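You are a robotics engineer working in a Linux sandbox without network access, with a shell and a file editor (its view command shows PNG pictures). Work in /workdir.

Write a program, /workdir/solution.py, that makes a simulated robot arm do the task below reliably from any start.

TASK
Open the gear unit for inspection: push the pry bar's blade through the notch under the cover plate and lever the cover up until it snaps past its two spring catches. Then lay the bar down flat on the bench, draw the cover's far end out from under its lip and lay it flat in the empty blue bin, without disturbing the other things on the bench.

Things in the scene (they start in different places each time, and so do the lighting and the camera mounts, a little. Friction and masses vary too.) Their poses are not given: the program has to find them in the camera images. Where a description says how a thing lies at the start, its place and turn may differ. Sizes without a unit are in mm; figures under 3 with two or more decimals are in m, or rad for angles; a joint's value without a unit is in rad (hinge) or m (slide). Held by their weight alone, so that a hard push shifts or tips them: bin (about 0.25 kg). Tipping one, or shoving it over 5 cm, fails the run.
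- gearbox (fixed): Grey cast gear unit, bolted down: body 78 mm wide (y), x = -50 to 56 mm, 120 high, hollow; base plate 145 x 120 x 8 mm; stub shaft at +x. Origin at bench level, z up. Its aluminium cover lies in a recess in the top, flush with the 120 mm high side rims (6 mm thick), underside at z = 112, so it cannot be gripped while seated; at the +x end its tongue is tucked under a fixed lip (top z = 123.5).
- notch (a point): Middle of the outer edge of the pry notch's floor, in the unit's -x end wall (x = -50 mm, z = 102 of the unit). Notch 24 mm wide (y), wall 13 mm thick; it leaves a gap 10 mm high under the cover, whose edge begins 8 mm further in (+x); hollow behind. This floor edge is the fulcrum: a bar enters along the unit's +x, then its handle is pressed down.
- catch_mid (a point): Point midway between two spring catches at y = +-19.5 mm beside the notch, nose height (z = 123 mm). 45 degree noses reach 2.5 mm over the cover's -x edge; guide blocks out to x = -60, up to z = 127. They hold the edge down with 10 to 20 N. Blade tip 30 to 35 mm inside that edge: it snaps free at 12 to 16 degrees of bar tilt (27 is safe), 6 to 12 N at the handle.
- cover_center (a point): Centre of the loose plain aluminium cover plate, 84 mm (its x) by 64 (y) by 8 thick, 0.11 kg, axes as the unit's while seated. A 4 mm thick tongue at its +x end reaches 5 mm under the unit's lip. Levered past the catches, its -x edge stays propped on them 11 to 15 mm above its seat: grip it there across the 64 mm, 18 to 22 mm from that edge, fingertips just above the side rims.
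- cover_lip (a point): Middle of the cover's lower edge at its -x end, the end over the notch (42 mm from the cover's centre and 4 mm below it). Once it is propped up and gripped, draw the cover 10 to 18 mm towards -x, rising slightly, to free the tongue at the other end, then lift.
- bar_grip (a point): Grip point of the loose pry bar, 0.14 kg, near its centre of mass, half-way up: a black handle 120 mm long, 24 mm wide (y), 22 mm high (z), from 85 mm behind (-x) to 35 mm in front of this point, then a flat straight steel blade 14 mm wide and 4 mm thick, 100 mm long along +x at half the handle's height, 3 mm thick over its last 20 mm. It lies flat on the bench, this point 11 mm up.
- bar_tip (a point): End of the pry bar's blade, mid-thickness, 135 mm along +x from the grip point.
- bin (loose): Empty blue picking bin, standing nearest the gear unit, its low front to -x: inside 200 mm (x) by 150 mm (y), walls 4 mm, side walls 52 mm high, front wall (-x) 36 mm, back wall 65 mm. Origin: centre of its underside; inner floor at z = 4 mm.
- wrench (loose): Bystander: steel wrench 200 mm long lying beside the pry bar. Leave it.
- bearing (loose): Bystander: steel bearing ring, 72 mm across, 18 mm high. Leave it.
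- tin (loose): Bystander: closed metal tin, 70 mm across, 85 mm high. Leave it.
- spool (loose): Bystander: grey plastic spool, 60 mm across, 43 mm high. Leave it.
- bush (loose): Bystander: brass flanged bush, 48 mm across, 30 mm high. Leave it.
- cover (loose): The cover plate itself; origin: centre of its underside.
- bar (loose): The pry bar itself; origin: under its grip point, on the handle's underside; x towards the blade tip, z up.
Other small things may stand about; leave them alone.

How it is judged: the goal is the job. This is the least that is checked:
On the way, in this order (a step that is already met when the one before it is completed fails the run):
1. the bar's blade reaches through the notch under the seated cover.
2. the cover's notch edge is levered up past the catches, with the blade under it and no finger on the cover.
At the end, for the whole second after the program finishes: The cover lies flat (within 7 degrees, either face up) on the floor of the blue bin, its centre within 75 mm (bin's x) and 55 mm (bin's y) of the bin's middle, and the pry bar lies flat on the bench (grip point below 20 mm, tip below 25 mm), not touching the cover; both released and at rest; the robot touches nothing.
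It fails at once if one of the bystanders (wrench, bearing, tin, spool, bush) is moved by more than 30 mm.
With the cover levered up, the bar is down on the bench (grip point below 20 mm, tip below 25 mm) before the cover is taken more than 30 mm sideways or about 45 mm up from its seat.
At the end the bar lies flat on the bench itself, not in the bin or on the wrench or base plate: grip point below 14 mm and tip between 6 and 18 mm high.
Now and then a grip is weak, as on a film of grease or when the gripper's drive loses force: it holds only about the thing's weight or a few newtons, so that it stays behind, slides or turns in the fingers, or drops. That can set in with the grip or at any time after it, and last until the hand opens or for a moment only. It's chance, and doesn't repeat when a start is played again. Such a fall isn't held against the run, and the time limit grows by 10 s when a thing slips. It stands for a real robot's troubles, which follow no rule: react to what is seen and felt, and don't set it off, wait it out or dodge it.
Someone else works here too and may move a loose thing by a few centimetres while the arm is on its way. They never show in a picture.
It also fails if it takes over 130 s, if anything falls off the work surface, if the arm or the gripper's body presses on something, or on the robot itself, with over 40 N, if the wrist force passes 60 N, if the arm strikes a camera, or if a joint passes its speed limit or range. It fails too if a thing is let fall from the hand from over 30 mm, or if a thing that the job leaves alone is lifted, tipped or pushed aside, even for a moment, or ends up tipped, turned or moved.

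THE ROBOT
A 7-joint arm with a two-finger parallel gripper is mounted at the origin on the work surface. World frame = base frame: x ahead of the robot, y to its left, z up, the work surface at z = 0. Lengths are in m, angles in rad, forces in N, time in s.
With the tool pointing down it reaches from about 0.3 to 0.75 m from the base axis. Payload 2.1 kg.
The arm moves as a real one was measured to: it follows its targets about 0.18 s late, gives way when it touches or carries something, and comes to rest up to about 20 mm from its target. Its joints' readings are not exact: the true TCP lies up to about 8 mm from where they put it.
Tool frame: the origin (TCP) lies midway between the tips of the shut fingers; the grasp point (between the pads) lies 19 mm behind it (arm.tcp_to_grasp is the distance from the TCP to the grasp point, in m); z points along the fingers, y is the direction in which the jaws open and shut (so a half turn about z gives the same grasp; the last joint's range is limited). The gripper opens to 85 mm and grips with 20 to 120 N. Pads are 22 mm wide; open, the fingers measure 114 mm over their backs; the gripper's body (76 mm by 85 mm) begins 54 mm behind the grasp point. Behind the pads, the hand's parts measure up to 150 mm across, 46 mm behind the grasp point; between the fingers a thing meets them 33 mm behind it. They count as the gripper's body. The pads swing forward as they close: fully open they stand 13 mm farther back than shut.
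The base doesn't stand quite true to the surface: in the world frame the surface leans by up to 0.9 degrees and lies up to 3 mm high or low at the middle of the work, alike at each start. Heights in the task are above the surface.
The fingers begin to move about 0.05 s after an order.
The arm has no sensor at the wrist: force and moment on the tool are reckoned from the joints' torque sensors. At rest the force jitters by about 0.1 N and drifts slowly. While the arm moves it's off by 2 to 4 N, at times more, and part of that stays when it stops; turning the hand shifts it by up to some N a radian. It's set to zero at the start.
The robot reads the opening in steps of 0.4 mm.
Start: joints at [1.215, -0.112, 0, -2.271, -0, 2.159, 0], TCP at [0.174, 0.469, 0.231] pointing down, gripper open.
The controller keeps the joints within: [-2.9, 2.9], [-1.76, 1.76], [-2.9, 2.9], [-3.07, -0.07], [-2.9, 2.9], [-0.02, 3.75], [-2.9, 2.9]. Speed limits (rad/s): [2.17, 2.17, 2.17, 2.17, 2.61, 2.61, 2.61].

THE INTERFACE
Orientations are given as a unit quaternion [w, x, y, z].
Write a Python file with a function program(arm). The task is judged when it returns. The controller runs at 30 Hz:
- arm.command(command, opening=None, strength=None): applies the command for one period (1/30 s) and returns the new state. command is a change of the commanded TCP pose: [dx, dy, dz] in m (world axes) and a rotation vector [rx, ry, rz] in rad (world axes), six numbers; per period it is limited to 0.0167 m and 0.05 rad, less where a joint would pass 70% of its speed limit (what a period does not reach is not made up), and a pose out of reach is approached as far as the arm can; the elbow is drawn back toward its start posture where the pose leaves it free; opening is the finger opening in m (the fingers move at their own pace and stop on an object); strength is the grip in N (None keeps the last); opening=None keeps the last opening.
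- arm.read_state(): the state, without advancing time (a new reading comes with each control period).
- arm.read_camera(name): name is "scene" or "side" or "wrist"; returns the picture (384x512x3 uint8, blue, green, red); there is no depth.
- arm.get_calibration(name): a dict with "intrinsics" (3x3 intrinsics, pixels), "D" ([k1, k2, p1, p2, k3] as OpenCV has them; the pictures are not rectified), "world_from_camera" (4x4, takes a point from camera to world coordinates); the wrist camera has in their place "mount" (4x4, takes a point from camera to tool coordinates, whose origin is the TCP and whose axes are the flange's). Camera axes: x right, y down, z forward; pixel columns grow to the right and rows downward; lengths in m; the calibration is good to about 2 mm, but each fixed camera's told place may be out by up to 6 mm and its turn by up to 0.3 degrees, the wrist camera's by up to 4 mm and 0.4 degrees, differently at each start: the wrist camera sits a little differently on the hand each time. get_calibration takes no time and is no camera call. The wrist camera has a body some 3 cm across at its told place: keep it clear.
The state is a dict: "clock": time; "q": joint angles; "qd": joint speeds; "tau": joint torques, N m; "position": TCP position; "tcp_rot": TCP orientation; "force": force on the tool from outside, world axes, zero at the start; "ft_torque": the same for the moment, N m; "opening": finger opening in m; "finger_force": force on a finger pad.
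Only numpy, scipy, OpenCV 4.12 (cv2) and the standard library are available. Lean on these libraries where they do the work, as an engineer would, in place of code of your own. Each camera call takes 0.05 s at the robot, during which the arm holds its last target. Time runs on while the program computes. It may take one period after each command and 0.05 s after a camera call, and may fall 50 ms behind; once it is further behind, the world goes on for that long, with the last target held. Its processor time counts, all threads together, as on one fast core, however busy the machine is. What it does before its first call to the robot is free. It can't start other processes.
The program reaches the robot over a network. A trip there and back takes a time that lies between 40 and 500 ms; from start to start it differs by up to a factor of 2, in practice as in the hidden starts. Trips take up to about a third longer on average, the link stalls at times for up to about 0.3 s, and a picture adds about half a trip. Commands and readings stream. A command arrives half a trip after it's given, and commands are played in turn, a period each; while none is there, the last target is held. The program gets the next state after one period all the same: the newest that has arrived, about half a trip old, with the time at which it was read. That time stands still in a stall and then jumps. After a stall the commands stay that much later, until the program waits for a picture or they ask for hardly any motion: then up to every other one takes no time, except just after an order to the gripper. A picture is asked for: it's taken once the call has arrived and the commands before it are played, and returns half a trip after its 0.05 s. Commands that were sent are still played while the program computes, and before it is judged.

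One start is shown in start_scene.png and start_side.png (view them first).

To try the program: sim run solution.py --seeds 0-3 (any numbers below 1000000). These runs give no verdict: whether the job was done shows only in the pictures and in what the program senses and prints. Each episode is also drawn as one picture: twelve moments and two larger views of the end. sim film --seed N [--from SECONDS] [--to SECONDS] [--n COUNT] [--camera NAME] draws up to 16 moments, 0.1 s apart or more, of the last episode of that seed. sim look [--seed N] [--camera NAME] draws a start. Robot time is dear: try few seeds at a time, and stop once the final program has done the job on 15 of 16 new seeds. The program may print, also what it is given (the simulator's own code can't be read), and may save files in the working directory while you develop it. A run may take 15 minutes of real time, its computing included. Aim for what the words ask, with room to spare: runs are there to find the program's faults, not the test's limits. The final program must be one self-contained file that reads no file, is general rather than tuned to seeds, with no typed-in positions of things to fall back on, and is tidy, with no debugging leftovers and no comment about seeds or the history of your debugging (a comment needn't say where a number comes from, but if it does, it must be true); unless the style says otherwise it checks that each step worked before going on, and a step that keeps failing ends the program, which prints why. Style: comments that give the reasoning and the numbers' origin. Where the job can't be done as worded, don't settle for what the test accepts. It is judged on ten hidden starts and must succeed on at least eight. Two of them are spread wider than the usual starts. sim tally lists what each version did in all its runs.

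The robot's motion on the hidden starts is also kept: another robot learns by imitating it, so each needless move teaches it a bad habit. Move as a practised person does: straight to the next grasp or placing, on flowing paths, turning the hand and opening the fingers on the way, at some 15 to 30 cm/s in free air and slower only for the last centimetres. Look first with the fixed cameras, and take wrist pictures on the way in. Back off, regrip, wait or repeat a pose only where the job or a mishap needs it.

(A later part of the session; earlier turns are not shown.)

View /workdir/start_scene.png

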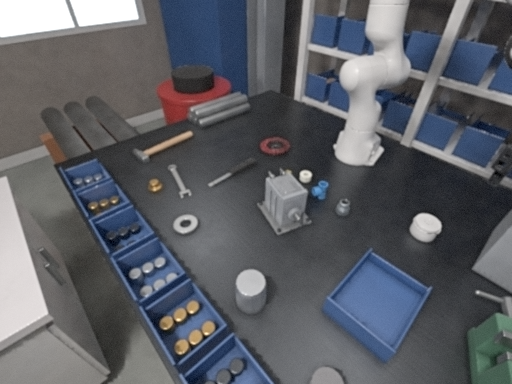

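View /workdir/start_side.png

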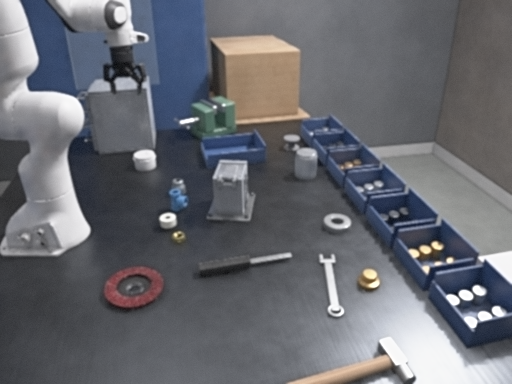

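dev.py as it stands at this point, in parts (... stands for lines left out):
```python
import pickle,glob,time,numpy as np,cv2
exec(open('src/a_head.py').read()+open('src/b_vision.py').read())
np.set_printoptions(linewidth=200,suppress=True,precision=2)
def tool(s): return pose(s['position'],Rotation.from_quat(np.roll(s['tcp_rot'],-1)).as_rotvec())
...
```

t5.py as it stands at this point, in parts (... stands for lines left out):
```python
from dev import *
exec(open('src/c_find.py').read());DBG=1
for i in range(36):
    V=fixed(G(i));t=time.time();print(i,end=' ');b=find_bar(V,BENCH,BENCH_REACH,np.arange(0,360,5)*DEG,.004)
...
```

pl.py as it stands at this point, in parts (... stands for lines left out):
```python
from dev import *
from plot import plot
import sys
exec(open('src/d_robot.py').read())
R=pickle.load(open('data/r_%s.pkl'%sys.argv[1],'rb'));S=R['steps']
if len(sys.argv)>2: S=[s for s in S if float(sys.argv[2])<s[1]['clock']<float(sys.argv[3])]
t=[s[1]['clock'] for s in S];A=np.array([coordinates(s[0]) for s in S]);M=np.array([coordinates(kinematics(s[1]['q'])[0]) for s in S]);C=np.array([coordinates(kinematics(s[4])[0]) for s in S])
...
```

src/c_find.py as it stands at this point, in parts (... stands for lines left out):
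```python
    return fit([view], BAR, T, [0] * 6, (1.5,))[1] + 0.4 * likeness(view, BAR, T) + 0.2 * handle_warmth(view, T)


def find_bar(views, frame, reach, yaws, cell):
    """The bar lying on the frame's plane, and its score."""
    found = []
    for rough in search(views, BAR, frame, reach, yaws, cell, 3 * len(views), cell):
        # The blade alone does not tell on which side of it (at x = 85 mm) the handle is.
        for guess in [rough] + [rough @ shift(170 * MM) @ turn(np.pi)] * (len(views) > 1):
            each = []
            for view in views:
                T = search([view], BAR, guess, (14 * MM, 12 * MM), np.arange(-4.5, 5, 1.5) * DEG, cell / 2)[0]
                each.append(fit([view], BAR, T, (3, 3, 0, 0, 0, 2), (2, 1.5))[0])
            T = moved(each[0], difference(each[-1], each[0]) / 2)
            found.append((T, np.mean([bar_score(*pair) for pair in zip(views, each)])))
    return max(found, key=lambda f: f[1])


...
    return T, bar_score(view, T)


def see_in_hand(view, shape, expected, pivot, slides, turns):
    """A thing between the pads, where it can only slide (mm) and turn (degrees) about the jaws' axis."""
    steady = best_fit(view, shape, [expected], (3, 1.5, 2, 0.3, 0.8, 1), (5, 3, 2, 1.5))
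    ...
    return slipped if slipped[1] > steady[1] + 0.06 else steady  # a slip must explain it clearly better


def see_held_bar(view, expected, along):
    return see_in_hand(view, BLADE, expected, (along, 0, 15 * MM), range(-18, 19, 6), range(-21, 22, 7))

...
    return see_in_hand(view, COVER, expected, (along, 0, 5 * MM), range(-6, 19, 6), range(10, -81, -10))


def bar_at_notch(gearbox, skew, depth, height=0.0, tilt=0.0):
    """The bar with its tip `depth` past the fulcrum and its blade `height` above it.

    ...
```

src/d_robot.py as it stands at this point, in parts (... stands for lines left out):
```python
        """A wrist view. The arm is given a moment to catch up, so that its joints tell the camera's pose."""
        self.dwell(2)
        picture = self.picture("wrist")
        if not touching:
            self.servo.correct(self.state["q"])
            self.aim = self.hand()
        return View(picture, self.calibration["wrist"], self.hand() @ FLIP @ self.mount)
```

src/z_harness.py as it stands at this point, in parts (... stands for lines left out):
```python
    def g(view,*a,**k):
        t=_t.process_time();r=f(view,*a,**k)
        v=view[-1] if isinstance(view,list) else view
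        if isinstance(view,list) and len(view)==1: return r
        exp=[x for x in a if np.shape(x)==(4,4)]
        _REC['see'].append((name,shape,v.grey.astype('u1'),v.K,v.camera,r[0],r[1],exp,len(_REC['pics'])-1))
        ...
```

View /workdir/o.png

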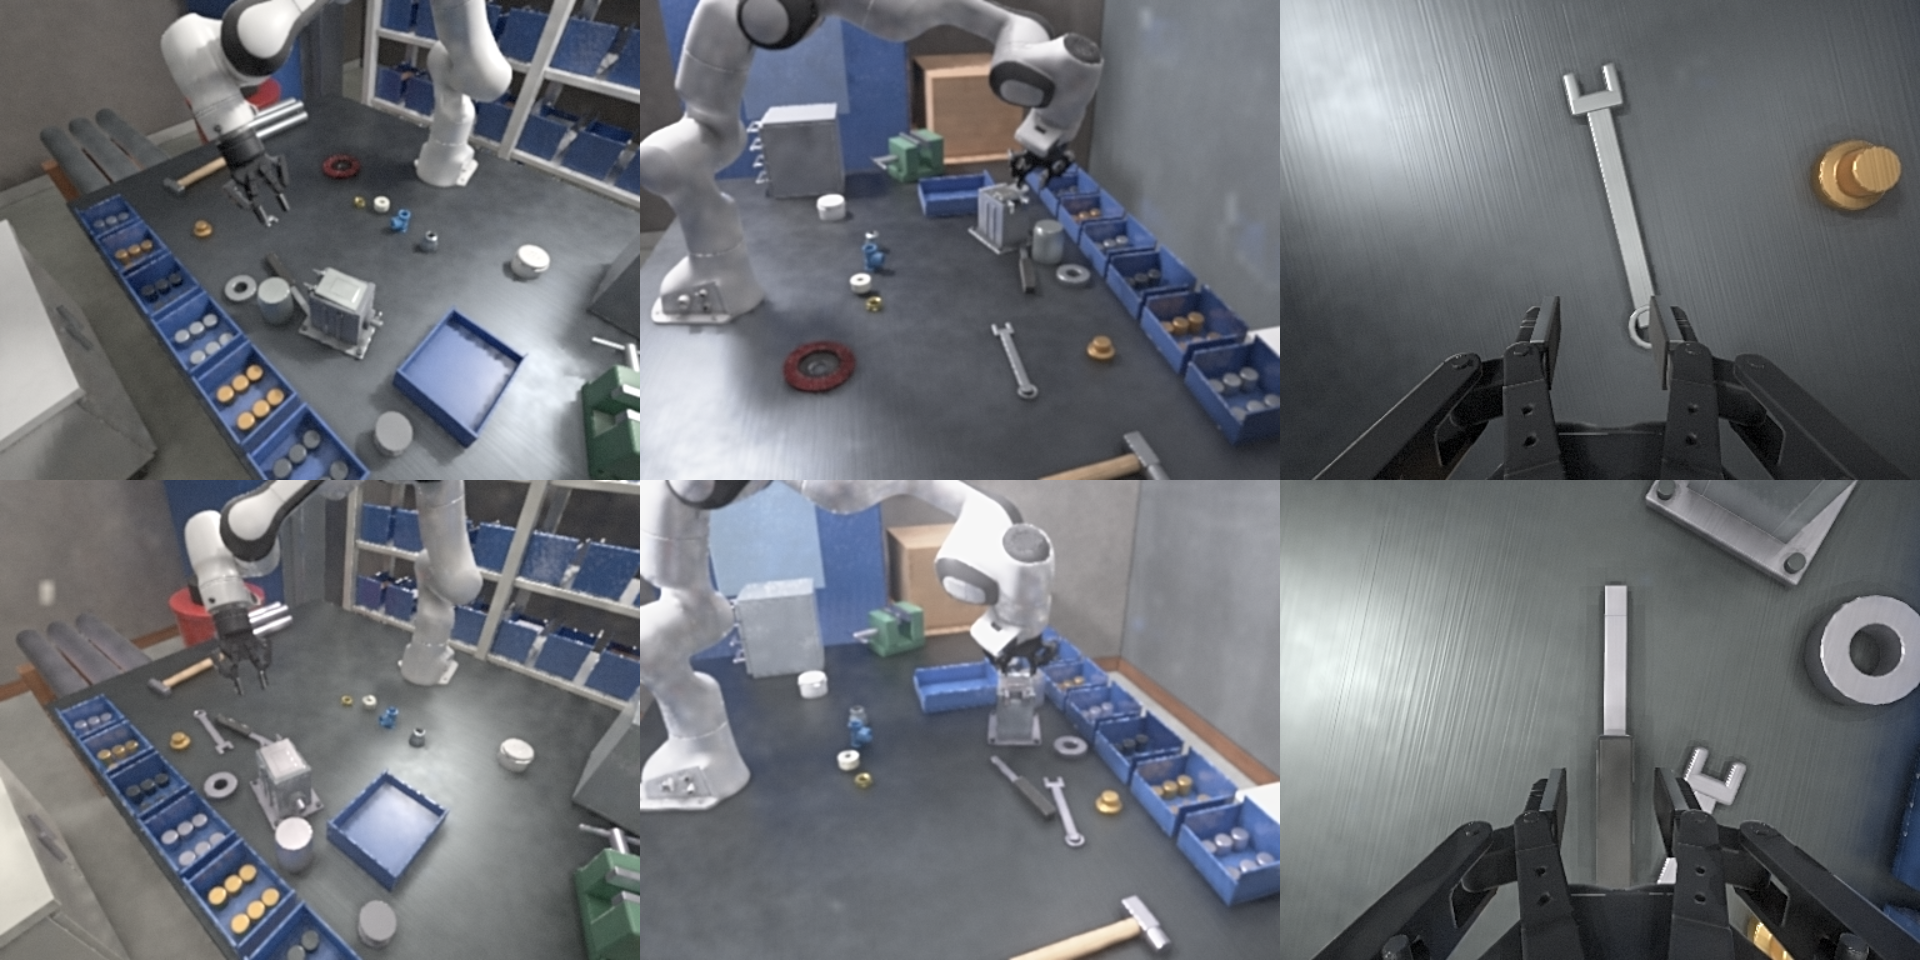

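```bash
cd /workdir; python3 - <<'E'
s=open('src/b_vision.py').read()
s=s.replace('''a group counts as its weakest pair."""

    def __init__(self, pieces, boxes=(), contrasts=()):''','''a group counts as its weakest pair.
    `blurred` are half-widths so narrow that blur falsifies them: a fit takes no distance from them."""

    def __init__(self, pieces, boxes=(), contrasts=(), blurred=()):''')
s=s.replace("for group in contrasts]\n","for group in contrasts]\n        self.blurred = np.array(blurred) * MM\n",1)
s=s.replace("(146, 14))]])","(146, 14))]], blurred=(7, 12))").replace("HANDLE, SHOULDER_CONTRAST)","HANDLE, SHOULDER_CONTRAST, blurred=(7,))")
s=s.replace('''            rows.append(np.c_[g, np.cross(points, g)])''','''            sides = np.isclose(np.abs(points[:, 1:2]), shape.blurred) * np.sign(points[:, 1:2]) * g[:, 1:2]
            rows.append(np.c_[g * spread[:3], np.cross(points, g) * spread[3:], sides * MM])''')
s=s.replace("np.vstack(rows) * spread,","np.vstack(rows),")
s=s.replace('''        so_far = difference(inv(start) @ T, np.eye(4)) / spread
        x = np.zeros(6)''','''        x = np.zeros(A.shape[1])
        so_far = np.r_[difference(inv(start) @ T, np.eye(4)) / spread, x[6:]]''').replace("+ np.eye(6), A.T","+ np.eye(len(x)), A.T").replace("np.split(x * spread, 2)","np.split(x[:6] * spread, 2)")
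open('src/b_vision.py','w').write(s)
E
cat > t7.py <<'E'
from dev import *
exec(open('src/c_find.py').read())
ims=[]
for seed in sys.argv[1:]:
    R=pickle.load(open('data/r_%s.pkl'%seed,'rb'))
    for s in R['see']:
        if s[0] in('see_bar','see_held_bar') and s[6]>.95:
            p=R['pics'][s[8]];v=View(p[1],p[4],s[4])
            T,sc=see_bar(v,s[7][0]) if s[0]=='see_bar' else see_held_bar(v,s[7][0],.012)
            print(seed,s[0],show(T),show(s[5])[2],sc)
            ims.append(np.vstack([draw(v,[(BLADE,T)],6,(apply(T,[x,0,.013]),18)) for x in (.13,.035)]))
mont(ims[:24],8)
E
python3 t7.py 1 2 3 4
```

View /workdir/o.png

```text
1 see_bar [ 426.77 -185.68   -2.24   -0.     -0.02  -31.98] -2.2822388844878865 1.2114145892341885
1 see_held_bar [657.54   8.62 136.33  -0.03   0.29  90.46] 136.51283213459556 1.2248969869545885
1 see_bar [651.87 -34.13   4.29   0.    -0.03  73.36] 5.873817663547208 1.0314627166186017
2 see_bar [ 647.35 -234.5    -1.42   -0.      0.02   65.38] 2.425579443152027 1.211714943137579
2 see_held_bar [ 497.94 -149.68  144.49    0.03   -0.38   73.47] 144.59568012348993 1.1571128353407292
3 see_bar [ 532.89 -267.16    2.7    -0.      0.03 -161.11] 2.6251642047634265 1.1705295599958534
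3 see_held_bar [ 573.88 -123.65  142.18    0.14   -0.18   95.04] 142.27981017432154 1.138501715454276
4 see_bar [ 395.4  -333.67   -0.56   -0.     -0.01  -23.53] -2.9791338127991485 1.2601208530559576
4 see_held_bar [ 608.08 -147.61  142.3    -0.35   -0.19   73.34] 142.45702618939754 1.1388901334566768
4 see_bar [ 610.25 -214.92   -0.02    0.      0.    101.22] 6.2638227558684 1.1612146807194106
4 see_held_bar [ 611.91 -138.47  141.38   -0.31   -0.48   71.66] 141.2155015787641 1.1071409492533557
4 see_held_bar [ 611.87 -142.8   143.22   -0.34   -0.79   71.83] 143.08593955586747 1.1291189953704022
4 see_held_bar [ 611.12 -142.26  142.61   -0.55   -0.92   71.42] 142.47562701028355 1.128965390431007
```

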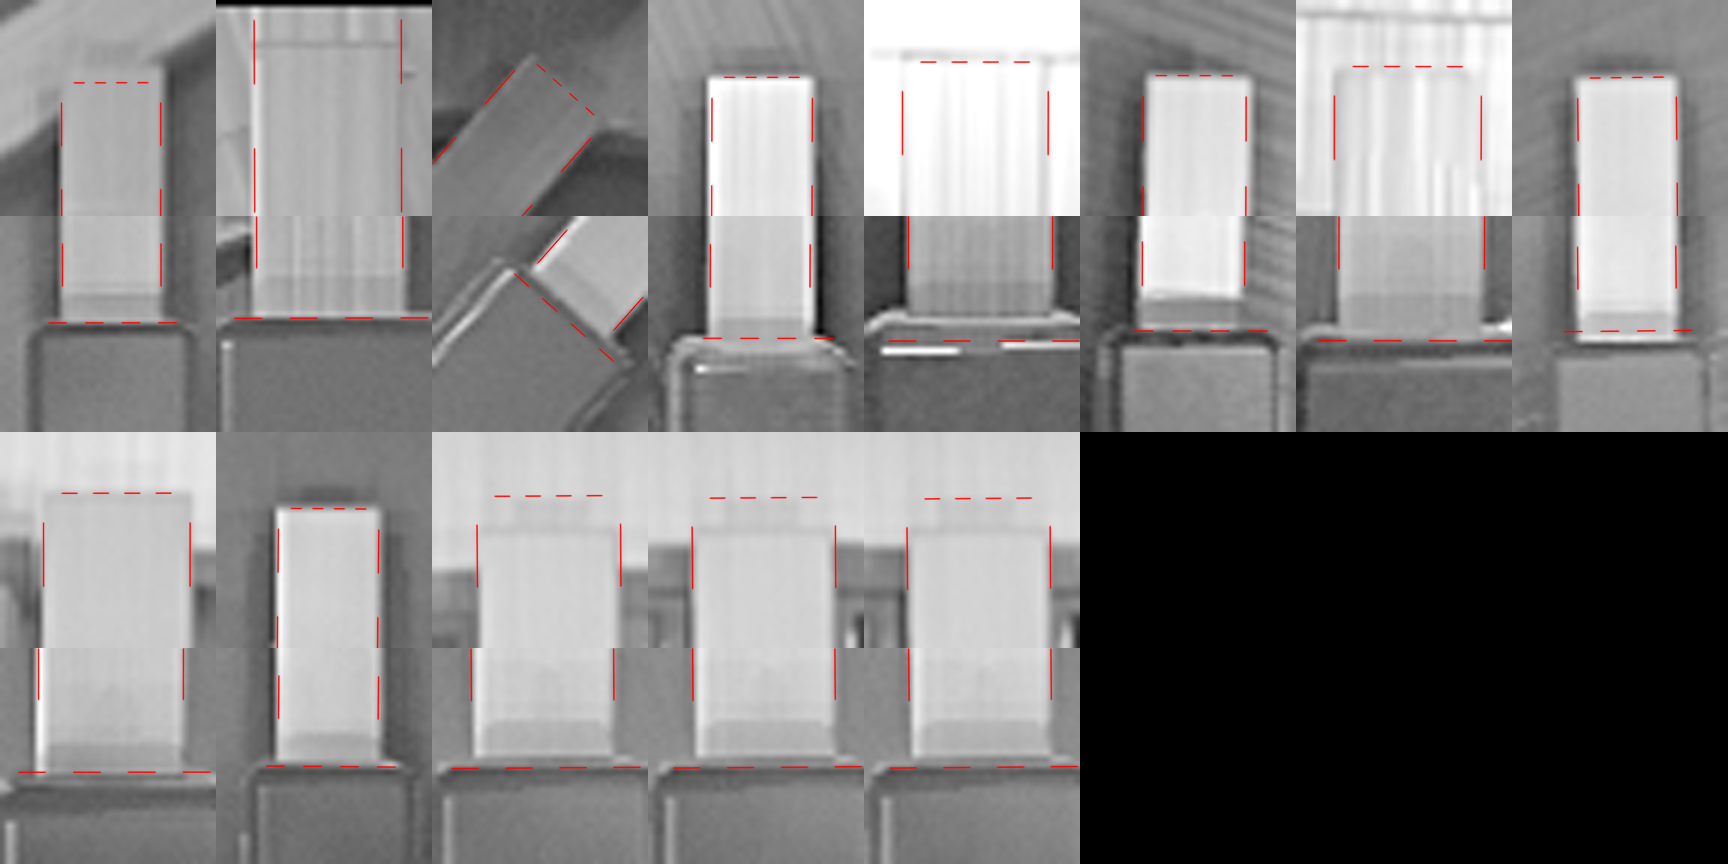

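```bash
cd /workdir; python3 - <<'E'
def sub(s,a,b):
    assert a in s,a
    return s.replace(a,b)
s=open('src/b_vision.py').read()
s=sub(s,"SHOULDER = cut([((35, -10, 22), (35, 10, 22))], 5)","SHOULDER = cut([((35, -10, 20), (35, 10, 20)), ((33, -9, 22), (33, 9, 22))], 6)  # both edges of its chamfer")
s=sub(s,"HANDLE = [((-85, -12, 0), (35, 12, 22))]","HANDLE = [((-85, -12, 0), (33, 12, 22))]")
s=sub(s,"Where it gives none (base plate's place, lip, catch rods, stub shaft,\n# fingers)","Where it gives none (base plate's place, lip, catch rods, stub shaft,\n# chamfer, fingers)")
open('src/b_vision.py','w').write(s)
s=open('src/c_find.py').read()
s=sub(s,'''def find_bar(views, frame, reach, yaws, cell):
    """The bar lying on the frame's plane, and its score."""
    found = []
    for rough in search(views, BAR, frame, reach, yaws, cell, 3 * len(views), cell):''','''def find_bar(views, frame, reach, yaws, cell, clutter=None):
    """The bar lying on the frame's plane, and its score. Things known as `clutter` are not it."""
    found = []
    anywhere = np.ptp(yaws) > np.pi
    for rough in search(views, BAR, frame, reach, yaws, cell, 6 if anywhere else 3, cell):''')
s=sub(s,"* (len(views) > 1):","* int(anywhere):")
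s=sub(s,'''            found.append((T, np.mean([bar_score(*pair) for pair in zip(views, each)])))
''','''            score = np.mean([bar_score(*pair) for pair in zip(views, each)])
            if clutter is not None:
                blade = apply(T, box_points((40, 130), (0, 0), (11, 11)))[:, :2]
                score -= 0.3 * (np.percentile(clutter.room(blade), 80) < 7 * MM)
            found.append((T, score))
''')
a=s.index("def see_in_hand");b=s.index("def bar_at_notch")
s=s[:a]+'''def see_in_hand(view, shape, expected, pivot, slides, turns, enough):
    """A thing between the pads, where it can only slide (mm) and turn (degrees) about the jaws' axis.

    It counts as unmoved if it scores `enough` where it is expected."""
    steady = best_fit(view, shape, [expected], (2, 1.5, 1, 0.3, 0.4, 1))
    if steady[1] > enough:
        return steady
    guesses = [expected @ shift(*pivot) @ pitch(a * DEG) @ shift(*-np.array(pivot)) @ shift(x * MM)
               for x in slides for a in turns]
    slipped = best_fit(view, shape, guesses, (4, 1.5, 2, 0.3, 3, 1), (5, 3, 1.5))
    return slipped if slipped[1] > steady[1] + 0.05 else steady  # a slip must explain it clearly better


def see_held_bar(view, expected, along, enough):
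    return see_in_hand(view, BLADE, expected, (along, 0, 15 * MM), range(-18, 19, 6), range(-12, 13, 4), enough)


def see_held_cover(view, expected, along):
    return see_in_hand(view, COVER, expected, (along, 0, 5 * MM), range(-6, 19, 6), range(14, -81, -7), 0.6)


'''+s[b:]
open('src/c_find.py','w').write(s)

s=open('src/d_robot.py').read()
s=sub(s,"        if not touching:\n","        if not touching and np.linalg.norm(self.state[\"force\"]) < 12:  # a pushed arm would mislead the model\n")
open('src/d_robot.py','w').write(s)

s=open('src/e_job.py').read()
a=s.index("# The cover's lower edge is past");b=s.index("def above")
s=s[:a]+'''# The cover's lower edge is past the noses at 11 mm of rise. Short of that their friction holds
# it up too, but it is not free. The arm gives by some 5 mm, so this depth puts the tip about
# 36 mm inside the edge, and this tilt then raises the edge by some 16 mm. The handle's end
# stays 28 mm over the bench, clear of the 18 mm bearing.
BLADE_DEPTH, LEVER_TILT = 51 * MM, 22 * DEG
PAST_CATCHES = 12 * MM
# Going in nose down, the step 20 mm behind the blade's tip cannot catch on the notch's floor.
ENTRY_TILT = -3 * DEG


'''+s[b:]
s=sub(s,"def plan_lever(gearbox, tin, bar):","def plan_lever(gearbox, tin, bar, clutter):")
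s=sub(s,"plan_lever(self.gearbox, self.tin, self.bar)","plan_lever(self.gearbox, self.tin, self.bar, self.clutter)")
s=sub(s,'''        handle_gap = gap_to_tin(apply(pressed, HANDLE_POINTS), tin)
''','''        handle = apply(pressed, HANDLE_POINTS)
        handle_gap = gap_to_tin(handle, tin)
        # Other things' heights are unknown; a little skew to keep the low end off them is cheap.
        over_something = clutter.room(handle[handle[:, 2] < 45 * MM, :2]).min() < 4 * MM
''')
s=sub(s,"(abs(skew) / DEG + (12","(abs(skew) / DEG + 7 * over_something + (12")
s=sub(s,"self.bar, bar_score_ =","self.bar, self.bar_seen =");s=sub(s,"bar_score_ >","self.bar_seen >")
s=sub(s,"(goal, FAST)):\n","(goal, FAST), guard=2 * TOUCH):\n")
a=s.index("    def stand_clear");b=s.index("    def close_on_bar")
s=s[:a]+'''    def stand_clear(self):
        """Raise the empty hand and open it wide, for a view of what lies below."""
        robot = self.robot
        robot.open(0.085)
        self.travel(above(level(robot.aim), max(0.0, CLEAR_HEIGHT + 0.02 - robot.aim[2, 3])), *self.lift_off())
        return robot.look()

    # ------------------------------------------------------------ the bar

    def search_for_bar(self):
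        """After a mishap it hangs in the notch or lies on the bench, most likely right below."""
        view = self.stand_clear()
        below = shift(*view.eye[:2])
        found = [(*find_bar([view], below, (0.2, 0.2), ALL_ROUND, 3 * MM, self.clutter), False)]
        if self.hanging:
            for rise in (self.rise, self.rise + 8 * MM):  # a hanging bar lifts a free cover further
                T, _ = best_fit(view, BAR, hanging_bars(self.gearbox, self.skew, rise), (3, 3, 1, 0, 1, 4), (5, 3, 1.5))
                found.append((T, bar_score(view, T) + 0.15, True))  # its hidden tip costs it some score
        if max(score for _, score, _ in found) < 0.9:
            found.append((*find_bar(self.robot.fixed_views(), BENCH, BENCH_REACH, ALL_ROUND, 4 * MM, self.clutter), False))
        self.bar, self.bar_seen, self.hanging = max(found, key=lambda f: f[1])

    def lost_bar(self):
        print("The bar slipped out of the hand.")
        # If it merely stayed behind, the wrist camera finds it on the way back down.
        if self.hanging or np.linalg.norm((self.robot.hand() - self.bar)[:2, 3]) > 0.08:
            self.search_for_bar()

'''+s[b:]
s=sub(s,'''            self.travel(above(self.bar @ grasp, 0.07), *(self.lift_off() if attempt else []))''','''            # 75 mm back along the fingers the camera has both of the bar's ends in view.
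            look = self.bar @ grasp @ shift(z=0.075)
            self.travel(look, *(self.lift_off() if distance(look, robot.aim) > 0.1 else []))''')
s=sub(s,"for attempt in attempts(4, \"picking up the bar\")","for _ in attempts(4, \"picking up the bar\")")
s=sub(s,'''            if score < 0.7:
                self.search_for_bar()''','''            if score < 0.7 or score + self.bar_seen < 1.7:  # the wrench reaches 0.8 in a view, the bar 1.0
                self.search_for_bar()''')
s=sub(s,"            self.bar = bar\n            if self.bar_home","            self.bar, self.bar_seen = bar, score\n            if self.bar_home")
a=s.index("    def way_out");b=s.index("    def look_at_unit")
s=s[:a]+'''    def way_out(self):
        """Waypoints that level the bar and draw it back out of the notch."""
        bar = inv(self.gearbox) @ self.robot.aim @ inv(self.grasp)
        depth, tilt = depth_of(bar, np.eye(4)), elevation(bar)
        return [(self.at_notch(0.8 * depth, 2 * MM, 0.4 * tilt), NEAR), (self.at_notch(0, 5 * MM), 0.15),
                (self.at_notch(-40 * MM, 8 * MM), FAST)]

'''+s[b:]
a=s.index("    def insert");b=s.index("    def lay_bar_down")
s=s[:a]+'''    def insert(self):
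        """Bring the blade into the notch. False if the bar has shifted too far in the hand for that."""
        robot = self.robot
        first, trim = self.lift_off(), 0.0
        for attempt in attempts(4, "getting the blade into the notch"):
            # The camera's view ends 16 degrees ahead of the fingers' direction. With the blade 25 mm
            # above the catches, it should see the unit's top up to its middle. After a miss the tip
            # matters more, and stays back, where it shows against the dark wall.
            camera = self.grasp @ FLIP @ robot.mount
            ahead = camera[0, 3] + (camera[2, 3] + 23 * MM) * np.tan(elevation(self.grasp) + 16 * DEG)
            self.travel(self.at_notch(max(0.0, 180 * MM - ahead) - 22 * MM * (attempt > 0), 50 * MM), *first)
            view, first = robot.look(), []
            expected = robot.hand() @ inv(self.grasp)
            bar, score = see_held_bar(view, expected, self.grasp[0, 3], 0.92 if attempt == 0 else np.inf)
            self.grasp = inv(bar) @ robot.hand()
            turned = abs(elevation(inv(expected) @ bar))
            if score < 0.7 or turned > 7 * DEG or self.grasp[0, 3] > 24 * MM:
                return False
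            if turned > 1.2 * DEG:
                trim = 0.0
            gearbox, score = see_housing(view, HOUSING if self.rise > 2 * MM else CLOSED_UNIT, self.gearbox, 25 * MM)
            if score < 0.35:
                continue
            self.gearbox = gearbox
            # The notch is open from above for its first 8 mm. Gliding down through that stretch
            # clears first the floor's edge and then the cover's by some 5 mm. (depth, height, speed)
            path = [(-5, 34, 0.15), (-4, 13, NEAR), (4, 1, FINE), (14, 1, FINE), (BLADE_DEPTH / MM, 2.5, NEAR)]
            if robot.move(*[(self.at_notch(d * MM, h * MM + trim, ENTRY_TILT), speed) for d, h, speed in path], guard=TOUCH):
                self.hanging = True
                return True
            print("The blade met an edge at the notch; trying again.")
            # Tip or step stop at the wall (depth 0 or 20 mm) if too low, at the cover (8 or 28 mm) if too high.
            stop = depth_of(robot.aim @ inv(self.grasp), self.gearbox)
            trim += 3.5 * MM if stop < 5 * MM or 15 * MM < stop < 25 * MM else -3.5 * MM
            first = [(robot.aim @ inv(self.grasp) @ shift(-max(stop, 0) - 10 * MM) @ self.grasp, NEAR)]

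    def lever(self):
        """Press the handle down and see how far the cover rose. True if it is past the catches."""
        robot = self.robot

        def tilt_at(hand):
            return elevation(inv(self.gearbox) @ hand @ inv(self.grasp))

        def press(hand):
            # Bear down with some 0.8 N m about the fulcrum from the blade's touch to the snap;
            # else the pads would have to twist the whole moment.
            return np.interp(tilt_at(hand) / DEG, (2, 9, 14, 20), (0, 0.8, 0.8, 0.1)) / (0.085 - self.along)

        for tilt in (LEVER_TILT, LEVER_TILT + 2.5 * DEG):
            stroke = np.linspace(tilt_at(robot.aim), tilt, 4)[1:]
            robot.move(*[(self.at_notch(BLADE_DEPTH, 0, t), 0.08) for t in stroke], press=press)
            self.last_view = view = robot.look(touching=True)
            housing, _ = see_housing(view, HOUSING, self.gearbox, 8 * MM)
            cover, cover_score = see_cover(view, housing)
            expected = robot.hand() @ inv(self.grasp)
            bar, bar_score = best_fit(view, STUB, [expected], (2, 1.5, 1, 0.3, 0.4, 1))
            self.steady = bar_score > 0.8 and distance(bar, expected) < 2.5 * MM
            if cover_score < 0.3:
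                # Held far back, the cover is out of view. A bar that kept its place in a hand that
                # went all the way down has raised it; the look before gripping it will confirm that.
                self.rise = PAST_CATCHES if self.steady and distance(robot.hand(), robot.aim) < 7 * MM else 0.0
            else:
                self.rise = max(0.0, rise_of(cover, housing))
            if self.rise >= PAST_CATCHES:
                return True
            if not self.steady:
                break
        return False

    def regrip_in_notch(self):
        """Renew a grip that gave way. A blade well under the held-down cover carries the bar meanwhile."""
        robot = self.robot
        housing, housing_score = see_housing(self.last_view, HOUSING, self.gearbox, 8 * MM)
        _, cover_score = see_cover(self.last_view, housing)
        bar, score = see_bar_in_notch(self.last_view, housing, self.skew, self.rise)
        if (self.steady or min(housing_score, cover_score) < 0.4 or self.rise > 8 * MM
                or score < 0.85 or depth_of(bar, housing) < 28 * MM):
            return False
        print("The bar gave way in the hand; taking a new grip.")
        self.bar = bar
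        robot.release(BAR_OPENING)
        if not (robot.move((bar @ hand_on_bar(self.along, self.lean), NEAR), guard=TOUCH) and self.close_on_bar()):
            raise Slipped
        return True

    def open_cover(self):
        robot = self.robot
        for _ in attempts(5, "levering the cover past the catches"):
            try:
                if not robot.held:
                    self.pick_bar()
                if not self.hanging and not self.insert():
                    print("The bar has shifted in the hand; setting it down for a new grip.")
                    self.lay_bar_down([(shift(*-0.08 * self.gearbox[:3, 0]) @ robot.aim, FAST)], shifted=True)
                elif self.lever() or (self.regrip_in_notch() and self.lever()):
                    return
                elif self.steady:
                    print("The cover did not come up; going in again.")
                    robot.move(*self.way_out())
                    self.hanging = False
                else:
                    self.lay_bar_down(self.way_out(), shifted=True)
            except Slipped:
                self.lost_bar()

'''+s[b:]
s=sub(s,'''        robot = self.robot
        start = first[-1][0] @ inv(self.grasp)
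''','''        robot = self.robot
        if shifted:
            self.grasp = hand_on_bar(self.along, self.lean)
        start = first[-1][0] @ inv(self.grasp)
''')
s=sub(s,'''        if shifted:
            self.grasp = hand_on_bar(self.along, self.lean)
        target''','''        target''')
s=sub(s,'''        self.bar, score = see_bar(robot.look(touching=True), place)
        return score > 0.7 and self.lies_clear()''','''        self.bar, self.bar_seen = see_bar(robot.look(touching=True), place)
        return self.bar_is_down()''')
s=sub(s,'''    def lies_clear(self):
        """Whether the bar is on the bench with nothing under its handle (the blade overhangs low things)."""
        handle = apply(self.bar, HANDLE_POINTS)[:, :2]
        return not self.hanging and self.clutter.room(handle).min() > 0''','''    def bar_is_down(self):
        """Whether it was seen flat on the bench, with nothing under its handle (the blade overhangs low things)."""
        handle = apply(self.bar, HANDLE_POINTS * [1, 0.5, 1])[:, :2]
        return self.bar_seen > 0.75 and not self.hanging and self.clutter.room(handle).min() > 0''')
s=sub(s,'''                robot.open(BAR_OPENING)
            if self.search_for_bar() > 0.7 and self.lies_clear():''','''            self.search_for_bar()
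            if self.bar_is_down():''')
s=sub(s,"        self.hanging = False  # the bar was left with its blade in the notch","        self.hanging = False  # the blade is in the notch\n        self.steady, self.last_view = True, None  # after a stroke: the bar kept its place in the hand; the picture")
s=sub(s,"self.rise < 4 * MM","self.rise < 6 * MM")
s=sub(s,'''                self.cover, score = find_cover(self.stand_clear(), self.first_views)
''','''                self.stand_clear()
                self.cover, score = find_cover(robot.fixed_views(), self.first_views)
''')
s=s.replace("bar, bar_score = best_fit(view, STUB","bar, score = best_fit(view, STUB").replace("self.steady = bar_score >","self.steady = score >")
open('src/e_job.py','w').write(s)
s=open('src/z_harness.py').read()
s=s.replace("if isinstance(view,list) and len(view)==1: return r","if isinstance(view,list) and len(view)==1 and len(a[2])<60: return r")
s+='''
_lv=Job.lever
def _l(self):
    r=_lv(self);print('      lever',r,'steady',self.steady);return r
Job.lever=_l
'''
open('src/z_harness.py','w').write(s)
E
./run.sh 1-4; python3 z.py 1 2 3 4
```

View /workdir/o.png

```text
seed 1: ran (24.89 s, 0.94 s of it while the program computed)
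  peaks (forces smoothed over 0.04 s; joint_speed as a share of its limit): {'wrist_N': 14.73, 'joint_speed': 0.68}
  printed:
      1.1 find_bar [428.6, -185.8, -0.0, -0.0, -0.0, -32.7] rel  s=0.96 421ms
    plan along -25 lean 18 skew -21 gap 10
          look: off aim [-3.5, 2.7, 1.6, 0.3, -0.1, 0.1] qd 0.043 F [-0.1, 4.2, 1.6] q7 -2.23 q4 -2.86 op 42.2
      5.7 see_bar [428.2, -188.1, -1.8, 0.0, -0.0, -32.2] rel [0.9, -2.2, -1.8, 0.0, -0.0, 0.5] s=1.28 51ms
          look: off aim [4.3, -2.9, -5.1, -0.1, -0.3, 0.3] qd 0.062 F [-3.3, 3.6, -0.9] q7 1.18 q4 -1.69 op 21.5
     11.6 see_held_bar [661.5, 0.6, 137.9, -0.3, 0.1, 90.2] rel [-0.4, 0.3, -0.0, -0.0, -0.0, 0.4] s=1.01 4ms
     11.6 see_housing [642.3, 154.8, -1.3, -0.5, -0.2, 108.8] rel [-1.2, 0.4, -1.3, -0.5, -0.2, -1.7] s=0.58 16ms
          look: off aim [-0.1, -1.0, -0.2, -0.0, -0.1, -0.2] qd 0.003 F [-2.6, 1.4, -0.8] q7 1.11 q4 -1.56 op 21.5
     15.4 see_housing [643.1, 156.3, 2.4, -0.0, -0.0, 109.2] rel [1.1, -1.2, 3.7, 0.5, 0.2, 0.4] s=0.53 15ms
     15.4 see_cover [642.3, 157.0, 123.2, -0.1, 10.2, 108.9] rel [1.0, 0.6, 120.8, -0.1, 10.2, -0.3] s=0.68 15ms
          RISE 16.2
          lever True steady True
          look: off aim [-0.2, -0.8, 1.6, 0.1, -0.0, 0.0] qd 0.008 F [-3.0, 0.3, 1.7] q7 0.53 q4 -1.47 op 42.2
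     19.1 see_bar [626.1, -110.0, -11.0, 0.0, -0.0, 133.7] rel [-8.9, -0.9, -9.2, 0.0, -0.0, 0.9] s=1.00 51ms
          look: off aim [-0.9, -1.3, 1.8, -0.1, -0.1, -0.0] qd 0.005 F [-4.6, 2.9, 0.9] q7 1.47 q4 -1.73 op 78.1
     21.9 see_housing [647.4, 154.2, -0.8, 0.1, -0.2, 109.0] rel [-2.2, -4.6, 0.5, 0.5, -0.0, 0.3] s=0.52 19ms
     21.9 see_cover [647.2, 155.1, 122.1, 0.1, 12.3, 109.1] rel [1.4, 0.0, 122.8, 0.0, 12.6, 0.0] s=0.50 16ms
          RISE 20.0
    Stopped: the arm ran into something on its way.
seed 2: ran (29.55 s, 1.09 s of it while the program computed)
  peaks (forces smoothed over 0.04 s; joint_speed as a share of its limit): {'wrist_N': 24.51, 'joint_speed': 0.54}; upsets: ['bar was moved 19 mm at 5.1 s']
  printed:
      1.1 find_bar [630.8, -215.0, -0.0, 0.0, -0.0, 65.6] rel  s=1.16 404ms
    plan along 12 lean 18 skew 0 gap 284
          look: off aim [1.4, 0.2, -1.6, -0.1, 0.1, 0.0] qd 0.084 F [-1.0, 0.3, 1.3] q7 1.18 q4 -1.72 op 42.2
      6.2 see_bar [646.9, -235.4, 0.4, 0.0, 0.0, 65.5] rel [-12.0, -23.1, 0.4, 0.0, 0.0, -0.1] s=1.26 54ms
          look: off aim [-2.5, 0.1, 0.6, 0.1, 0.0, -0.0] qd 0.001 F [-0.5, -1.2, -2.4] q7 1.19 q4 -2.26 op 21.5
     10.2 see_held_bar [497.9, -149.5, 143.6, 0.0, -0.1, 73.5] rel [0.2, -0.1, 0.0, 0.0, 0.0, 0.1] s=1.09 3ms
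     10.2 see_housing [554.2, 15.1, 1.1, -0.1, 0.1, 72.1] rel [-11.4, -4.7, 1.1, -0.1, 0.1, -1.3] s=0.62 19ms
          look: off aim [-0.1, -1.3, -2.5, -0.3, -0.0, 0.1] qd 0.012 F [-2.0, -0.1, -2.9] q7 0.78 q4 -2.21 op 21.5
     13.8 see_housing [553.6, 18.3, 1.3, 0.2, 0.1, 72.2] rel [2.8, 1.6, 0.2, 0.3, -0.1, 0.1] s=0.61 14ms
     13.8 see_cover [555.3, 19.1, 122.0, 0.3, 10.2, 72.9] rel [1.2, -1.0, 120.7, 0.1, 10.1, 0.7] s=0.73 19ms
          RISE 16.1
          lever True steady True
          look: off aim [1.0, -0.7, 0.6, -0.1, -0.0, 0.2] qd 0.001 F [-2.1, -0.1, -0.1] q7 0.96 q4 -1.89 op 42.2
     17.3 see_bar [515.6, -318.8, 0.9, -0.0, -0.0, 71.9] rel [0.1, -0.6, 0.5, -0.0, -0.0, -0.2] s=1.24 55ms
          look: off aim [-0.5, -1.3, 1.7, -0.2, 0.0, -0.2] qd 0.043 F [-2.3, -0.1, 0.1] q7 1.91 q4 -2.18 op 78.1
     20.3 see_housing [557.0, 19.0, 5.2, -0.1, -0.1, 71.6] rel [4.5, -1.4, 4.1, -0.0, -0.2, -0.5] s=0.53 19ms
     20.3 see_cover [556.1, 17.1, 124.2, -0.1, 7.6, 71.7] rel [-1.8, 0.0, 119.0, 0.0, 7.7, 0.1] s=0.54 16ms
          RISE 12.6
          look: off aim [0.6, -0.8, 0.4, 0.1, 0.0, 0.0] qd 0.058 F [-0.9, -1.2, -0.0] q7 2.08 q4 -2.56 op 61.4
     24.6 see_bin [384.8, 291.8, -0.6, 0.0, -0.0, -5.5] rel [7.1, -2.9, -0.6, 0.0, -0.0, -0.1] s=0.64 10ms
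     24.6 see_held_cover [378.9, 295.3, 142.1, 0.0, -0.3, 84.9] rel [0.8, -0.2, -3.4, 0.0, -0.2, 0.3] s=0.66 101ms
          look: off aim [1.2, 0.2, -0.0, -0.0, 0.1, 0.1] qd 0.028 F [-1.3, 0.7, -1.5] q7 2.06 q4 -2.57 op 78.1
     28.1 see_loose_cover [391.8, 293.5, 7.3, -0.1, -0.1, 84.8] rel [2.4, -6.7, 4.0, -0.1, -0.1, 0.4] s=1.16 19ms
    Done: the cover is in the bin and the bar on the bench.
seed 3: ran (30.81 s, 1.18 s of it while the program computed)
  peaks (forces smoothed over 0.04 s; joint_speed as a share of its limit): {'wrist_N': 15.83, 'joint_speed': 0.5}; upsets: ['bar was moved 25 mm at 5.1 s']
  printed:
      1.4 find_bar [546.7, -282.7, 0.0, 0.0, 0.0, -161.5] rel  s=1.10 422ms
    plan along 12 lean 18 skew 0 gap 167
          look: off aim [1.0, 1.7, -0.8, 0.2, 0.0, -0.0] qd 0.028 F [-0.0, -0.4, 1.1] q7 -0.74 q4 -1.62 op 42.2
      6.6 see_bar [531.7, -268.4, -0.4, -0.0, 0.0, -161.9] rel [9.7, -18.3, -0.4, -0.0, 0.0, -0.4] s=1.26 58ms
          look: off aim [-0.4, -0.5, -0.5, 0.1, 0.2, -0.1] qd 0.027 F [-1.0, -3.6, -2.8] q7 0.99 q4 -1.97 op 21.5
     11.2 see_held_bar [566.3, -123.4, 142.4, 0.2, -0.1, 93.0] rel [-0.6, 0.1, -0.1, -0.0, 0.0, 0.3] s=1.09 4ms
     11.2 see_housing [558.2, 53.6, 1.8, -0.0, 0.0, 93.0] rel [-6.1, -0.1, 1.8, -0.0, 0.0, 0.1] s=0.66 15ms
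          look: off aim [-0.6, -2.4, -2.9, -0.3, -0.2, 0.2] qd 0.015 F [-3.0, -2.4, -4.6] q7 0.77 q4 -1.89 op 21.5
     14.8 see_housing [557.5, 54.7, 2.7, 0.1, 0.2, 93.4] rel [1.1, 0.6, 0.9, 0.1, 0.2, 0.4] s=0.69 15ms
     14.8 see_cover [558.3, 56.8, 122.4, 0.2, 9.3, 93.7] rel [1.7, -0.6, 119.7, 0.1, 9.1, 0.2] s=0.61 19ms
          RISE 14.3
          lever True steady True
          look: off aim [0.5, -1.1, 2.3, -0.0, -0.2, 0.0] qd 0.001 F [0.0, -3.0, -0.2] q7 0.48 q4 -2.28 op 42.2
     18.8 see_bar [420.6, -219.1, -0.0, 0.0, -0.0, 107.9] rel [-3.1, 0.4, 0.3, 0.0, -0.0, -0.1] s=1.32 51ms
          look: off aim [-1.5, -2.3, 1.8, -0.3, 0.0, -0.1] qd 0.031 F [-1.0, -2.1, -0.9] q7 1.61 q4 -2.14 op 78.1
     21.7 see_housing [561.3, 52.8, -1.4, 0.1, -0.0, 93.3] rel [-1.0, -3.0, -3.3, 0.1, -0.0, 0.3] s=0.55 19ms
     21.7 see_cover [560.5, 52.9, 120.6, 0.0, 11.3, 93.1] rel [0.2, 1.0, 122.0, -0.1, 11.3, -0.1] s=0.75 15ms
          RISE 18.3
          look: off aim [0.3, 0.6, -1.2, 0.1, 0.1, 0.2] qd 0.001 F [-1.3, -3.6, -1.6] q7 1.77 q4 -1.90 op 61.8
     25.9 see_bin [604.5, 256.2, -3.0, -0.0, 0.0, -0.3] rel [6.4, -3.3, -3.0, -0.0, -0.0, -0.5] s=0.66 7ms
     25.9 see_held_cover [597.9, 262.4, 146.2, 0.1, -4.5, 90.7] rel [2.3, 0.4, 2.3, -0.0, -4.4, 0.2] s=0.74 108ms
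          look: off aim [0.8, -0.3, -0.3, -0.0, -0.0, -0.1] qd 0.004 F [-1.9, -1.3, -2.7] q7 1.75 q4 -1.90 op 78.1
     29.3 see_loose_cover [609.2, 256.4, 8.8, -0.0, -0.0, 90.5] rel [0.2, -4.7, 7.8, -0.0, -0.0, 0.8] s=1.19 19ms
    Done: the cover is in the bin and the bar on the bench.
seed 4: ran (24.23 s, 0.99 s of it while the program computed)
  peaks (forces smoothed over 0.04 s; joint_speed as a share of its limit): {'wrist_N': 9.65, 'joint_speed': 0.36}
  printed:
      1.1 find_bar [385.7, -332.9, -0.0, 0.0, 0.0, -23.9] rel  s=1.00 401ms
    plan along 12 lean 18 skew 0 gap 202
          look: off aim [-0.2, 2.0, 2.5, 0.4, -0.4, -0.1] qd 0.067 F [3.4, -0.4, 1.5] q7 2.29 q4 -2.63 op 42.2
      6.7 see_bar [395.7, -333.9, -2.2, -0.0, -0.0, -23.5] rel [9.6, 3.1, -2.2, -0.0, -0.0, 0.5] s=1.26 53ms
          look: off aim [-0.7, -1.5, -2.2, -0.3, -0.3, 0.2] qd 0.001 F [3.1, 1.2, -0.4] q7 1.36 q4 -1.90 op 21.5
     11.2 see_held_bar [608.6, -144.6, 140.8, -0.3, 0.2, 73.2] rel [0.0, 0.3, 0.0, -0.0, -0.0, 0.0] s=1.09 3ms
     11.2 see_housing [670.5, 30.7, 1.3, -0.3, 0.0, 71.8] rel [1.4, -7.5, 1.3, -0.3, 0.0, -1.3] s=0.59 15ms
          look: off aim [-0.4, -2.1, -3.6, -0.3, -0.0, -0.1] qd 0.008 F [3.8, 2.1, -0.2] q7 1.03 q4 -1.87 op 21.5
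     14.7 see_housing [670.1, 32.9, 2.3, -0.2, 0.1, 72.0] rel [1.9, 1.1, 1.0, 0.1, 0.0, 0.3] s=0.60 15ms
     14.7 see_cover [670.4, 32.8, 122.9, -0.1, 9.8, 72.3] rel [-0.1, -0.8, 120.6, 0.1, 9.7, 0.3] s=0.54 19ms
          RISE 15.7
          lever True steady True
          look: off aim [1.4, -0.6, 0.8, -0.0, -0.1, -0.1] qd 0.002 F [3.4, 2.3, 3.5] q7 1.05 q4 -1.76 op 42.2
     18.2 see_bar [556.4, -319.5, -2.7, -0.0, 0.0, 71.1] rel [-1.1, -2.3, -0.5, -0.0, 0.0, -0.6] s=1.21 51ms
          look: off aim [0.1, -1.6, -0.6, -0.3, 0.0, -0.1] qd 0.008 F [2.4, 1.9, 1.0] q7 1.96 q4 -1.71 op 78.1
     21.2 see_housing [672.5, 33.8, 4.3, -0.1, 0.0, 71.7] rel [3.5, -0.9, 3.0, 0.3, -0.0, -0.1] s=0.50 19ms
     21.2 see_cover [672.4, 32.6, 124.2, -0.1, 8.9, 71.2] rel [-1.3, -0.4, 119.9, -0.1, 8.9, -0.5] s=0.54 16ms
          RISE 14.4
    Stopped: the arm ran into something on its way.
seed 1 drawn, picture: /workdir/pics/film_61_1.png
seed 2 drawn, picture: /workdir/pics/film_61_2.png
seed 3 drawn, picture: /workdir/pics/film_61_3.png
seed 4 drawn, picture: /workdir/pics/film_61_4.png
4 run
```

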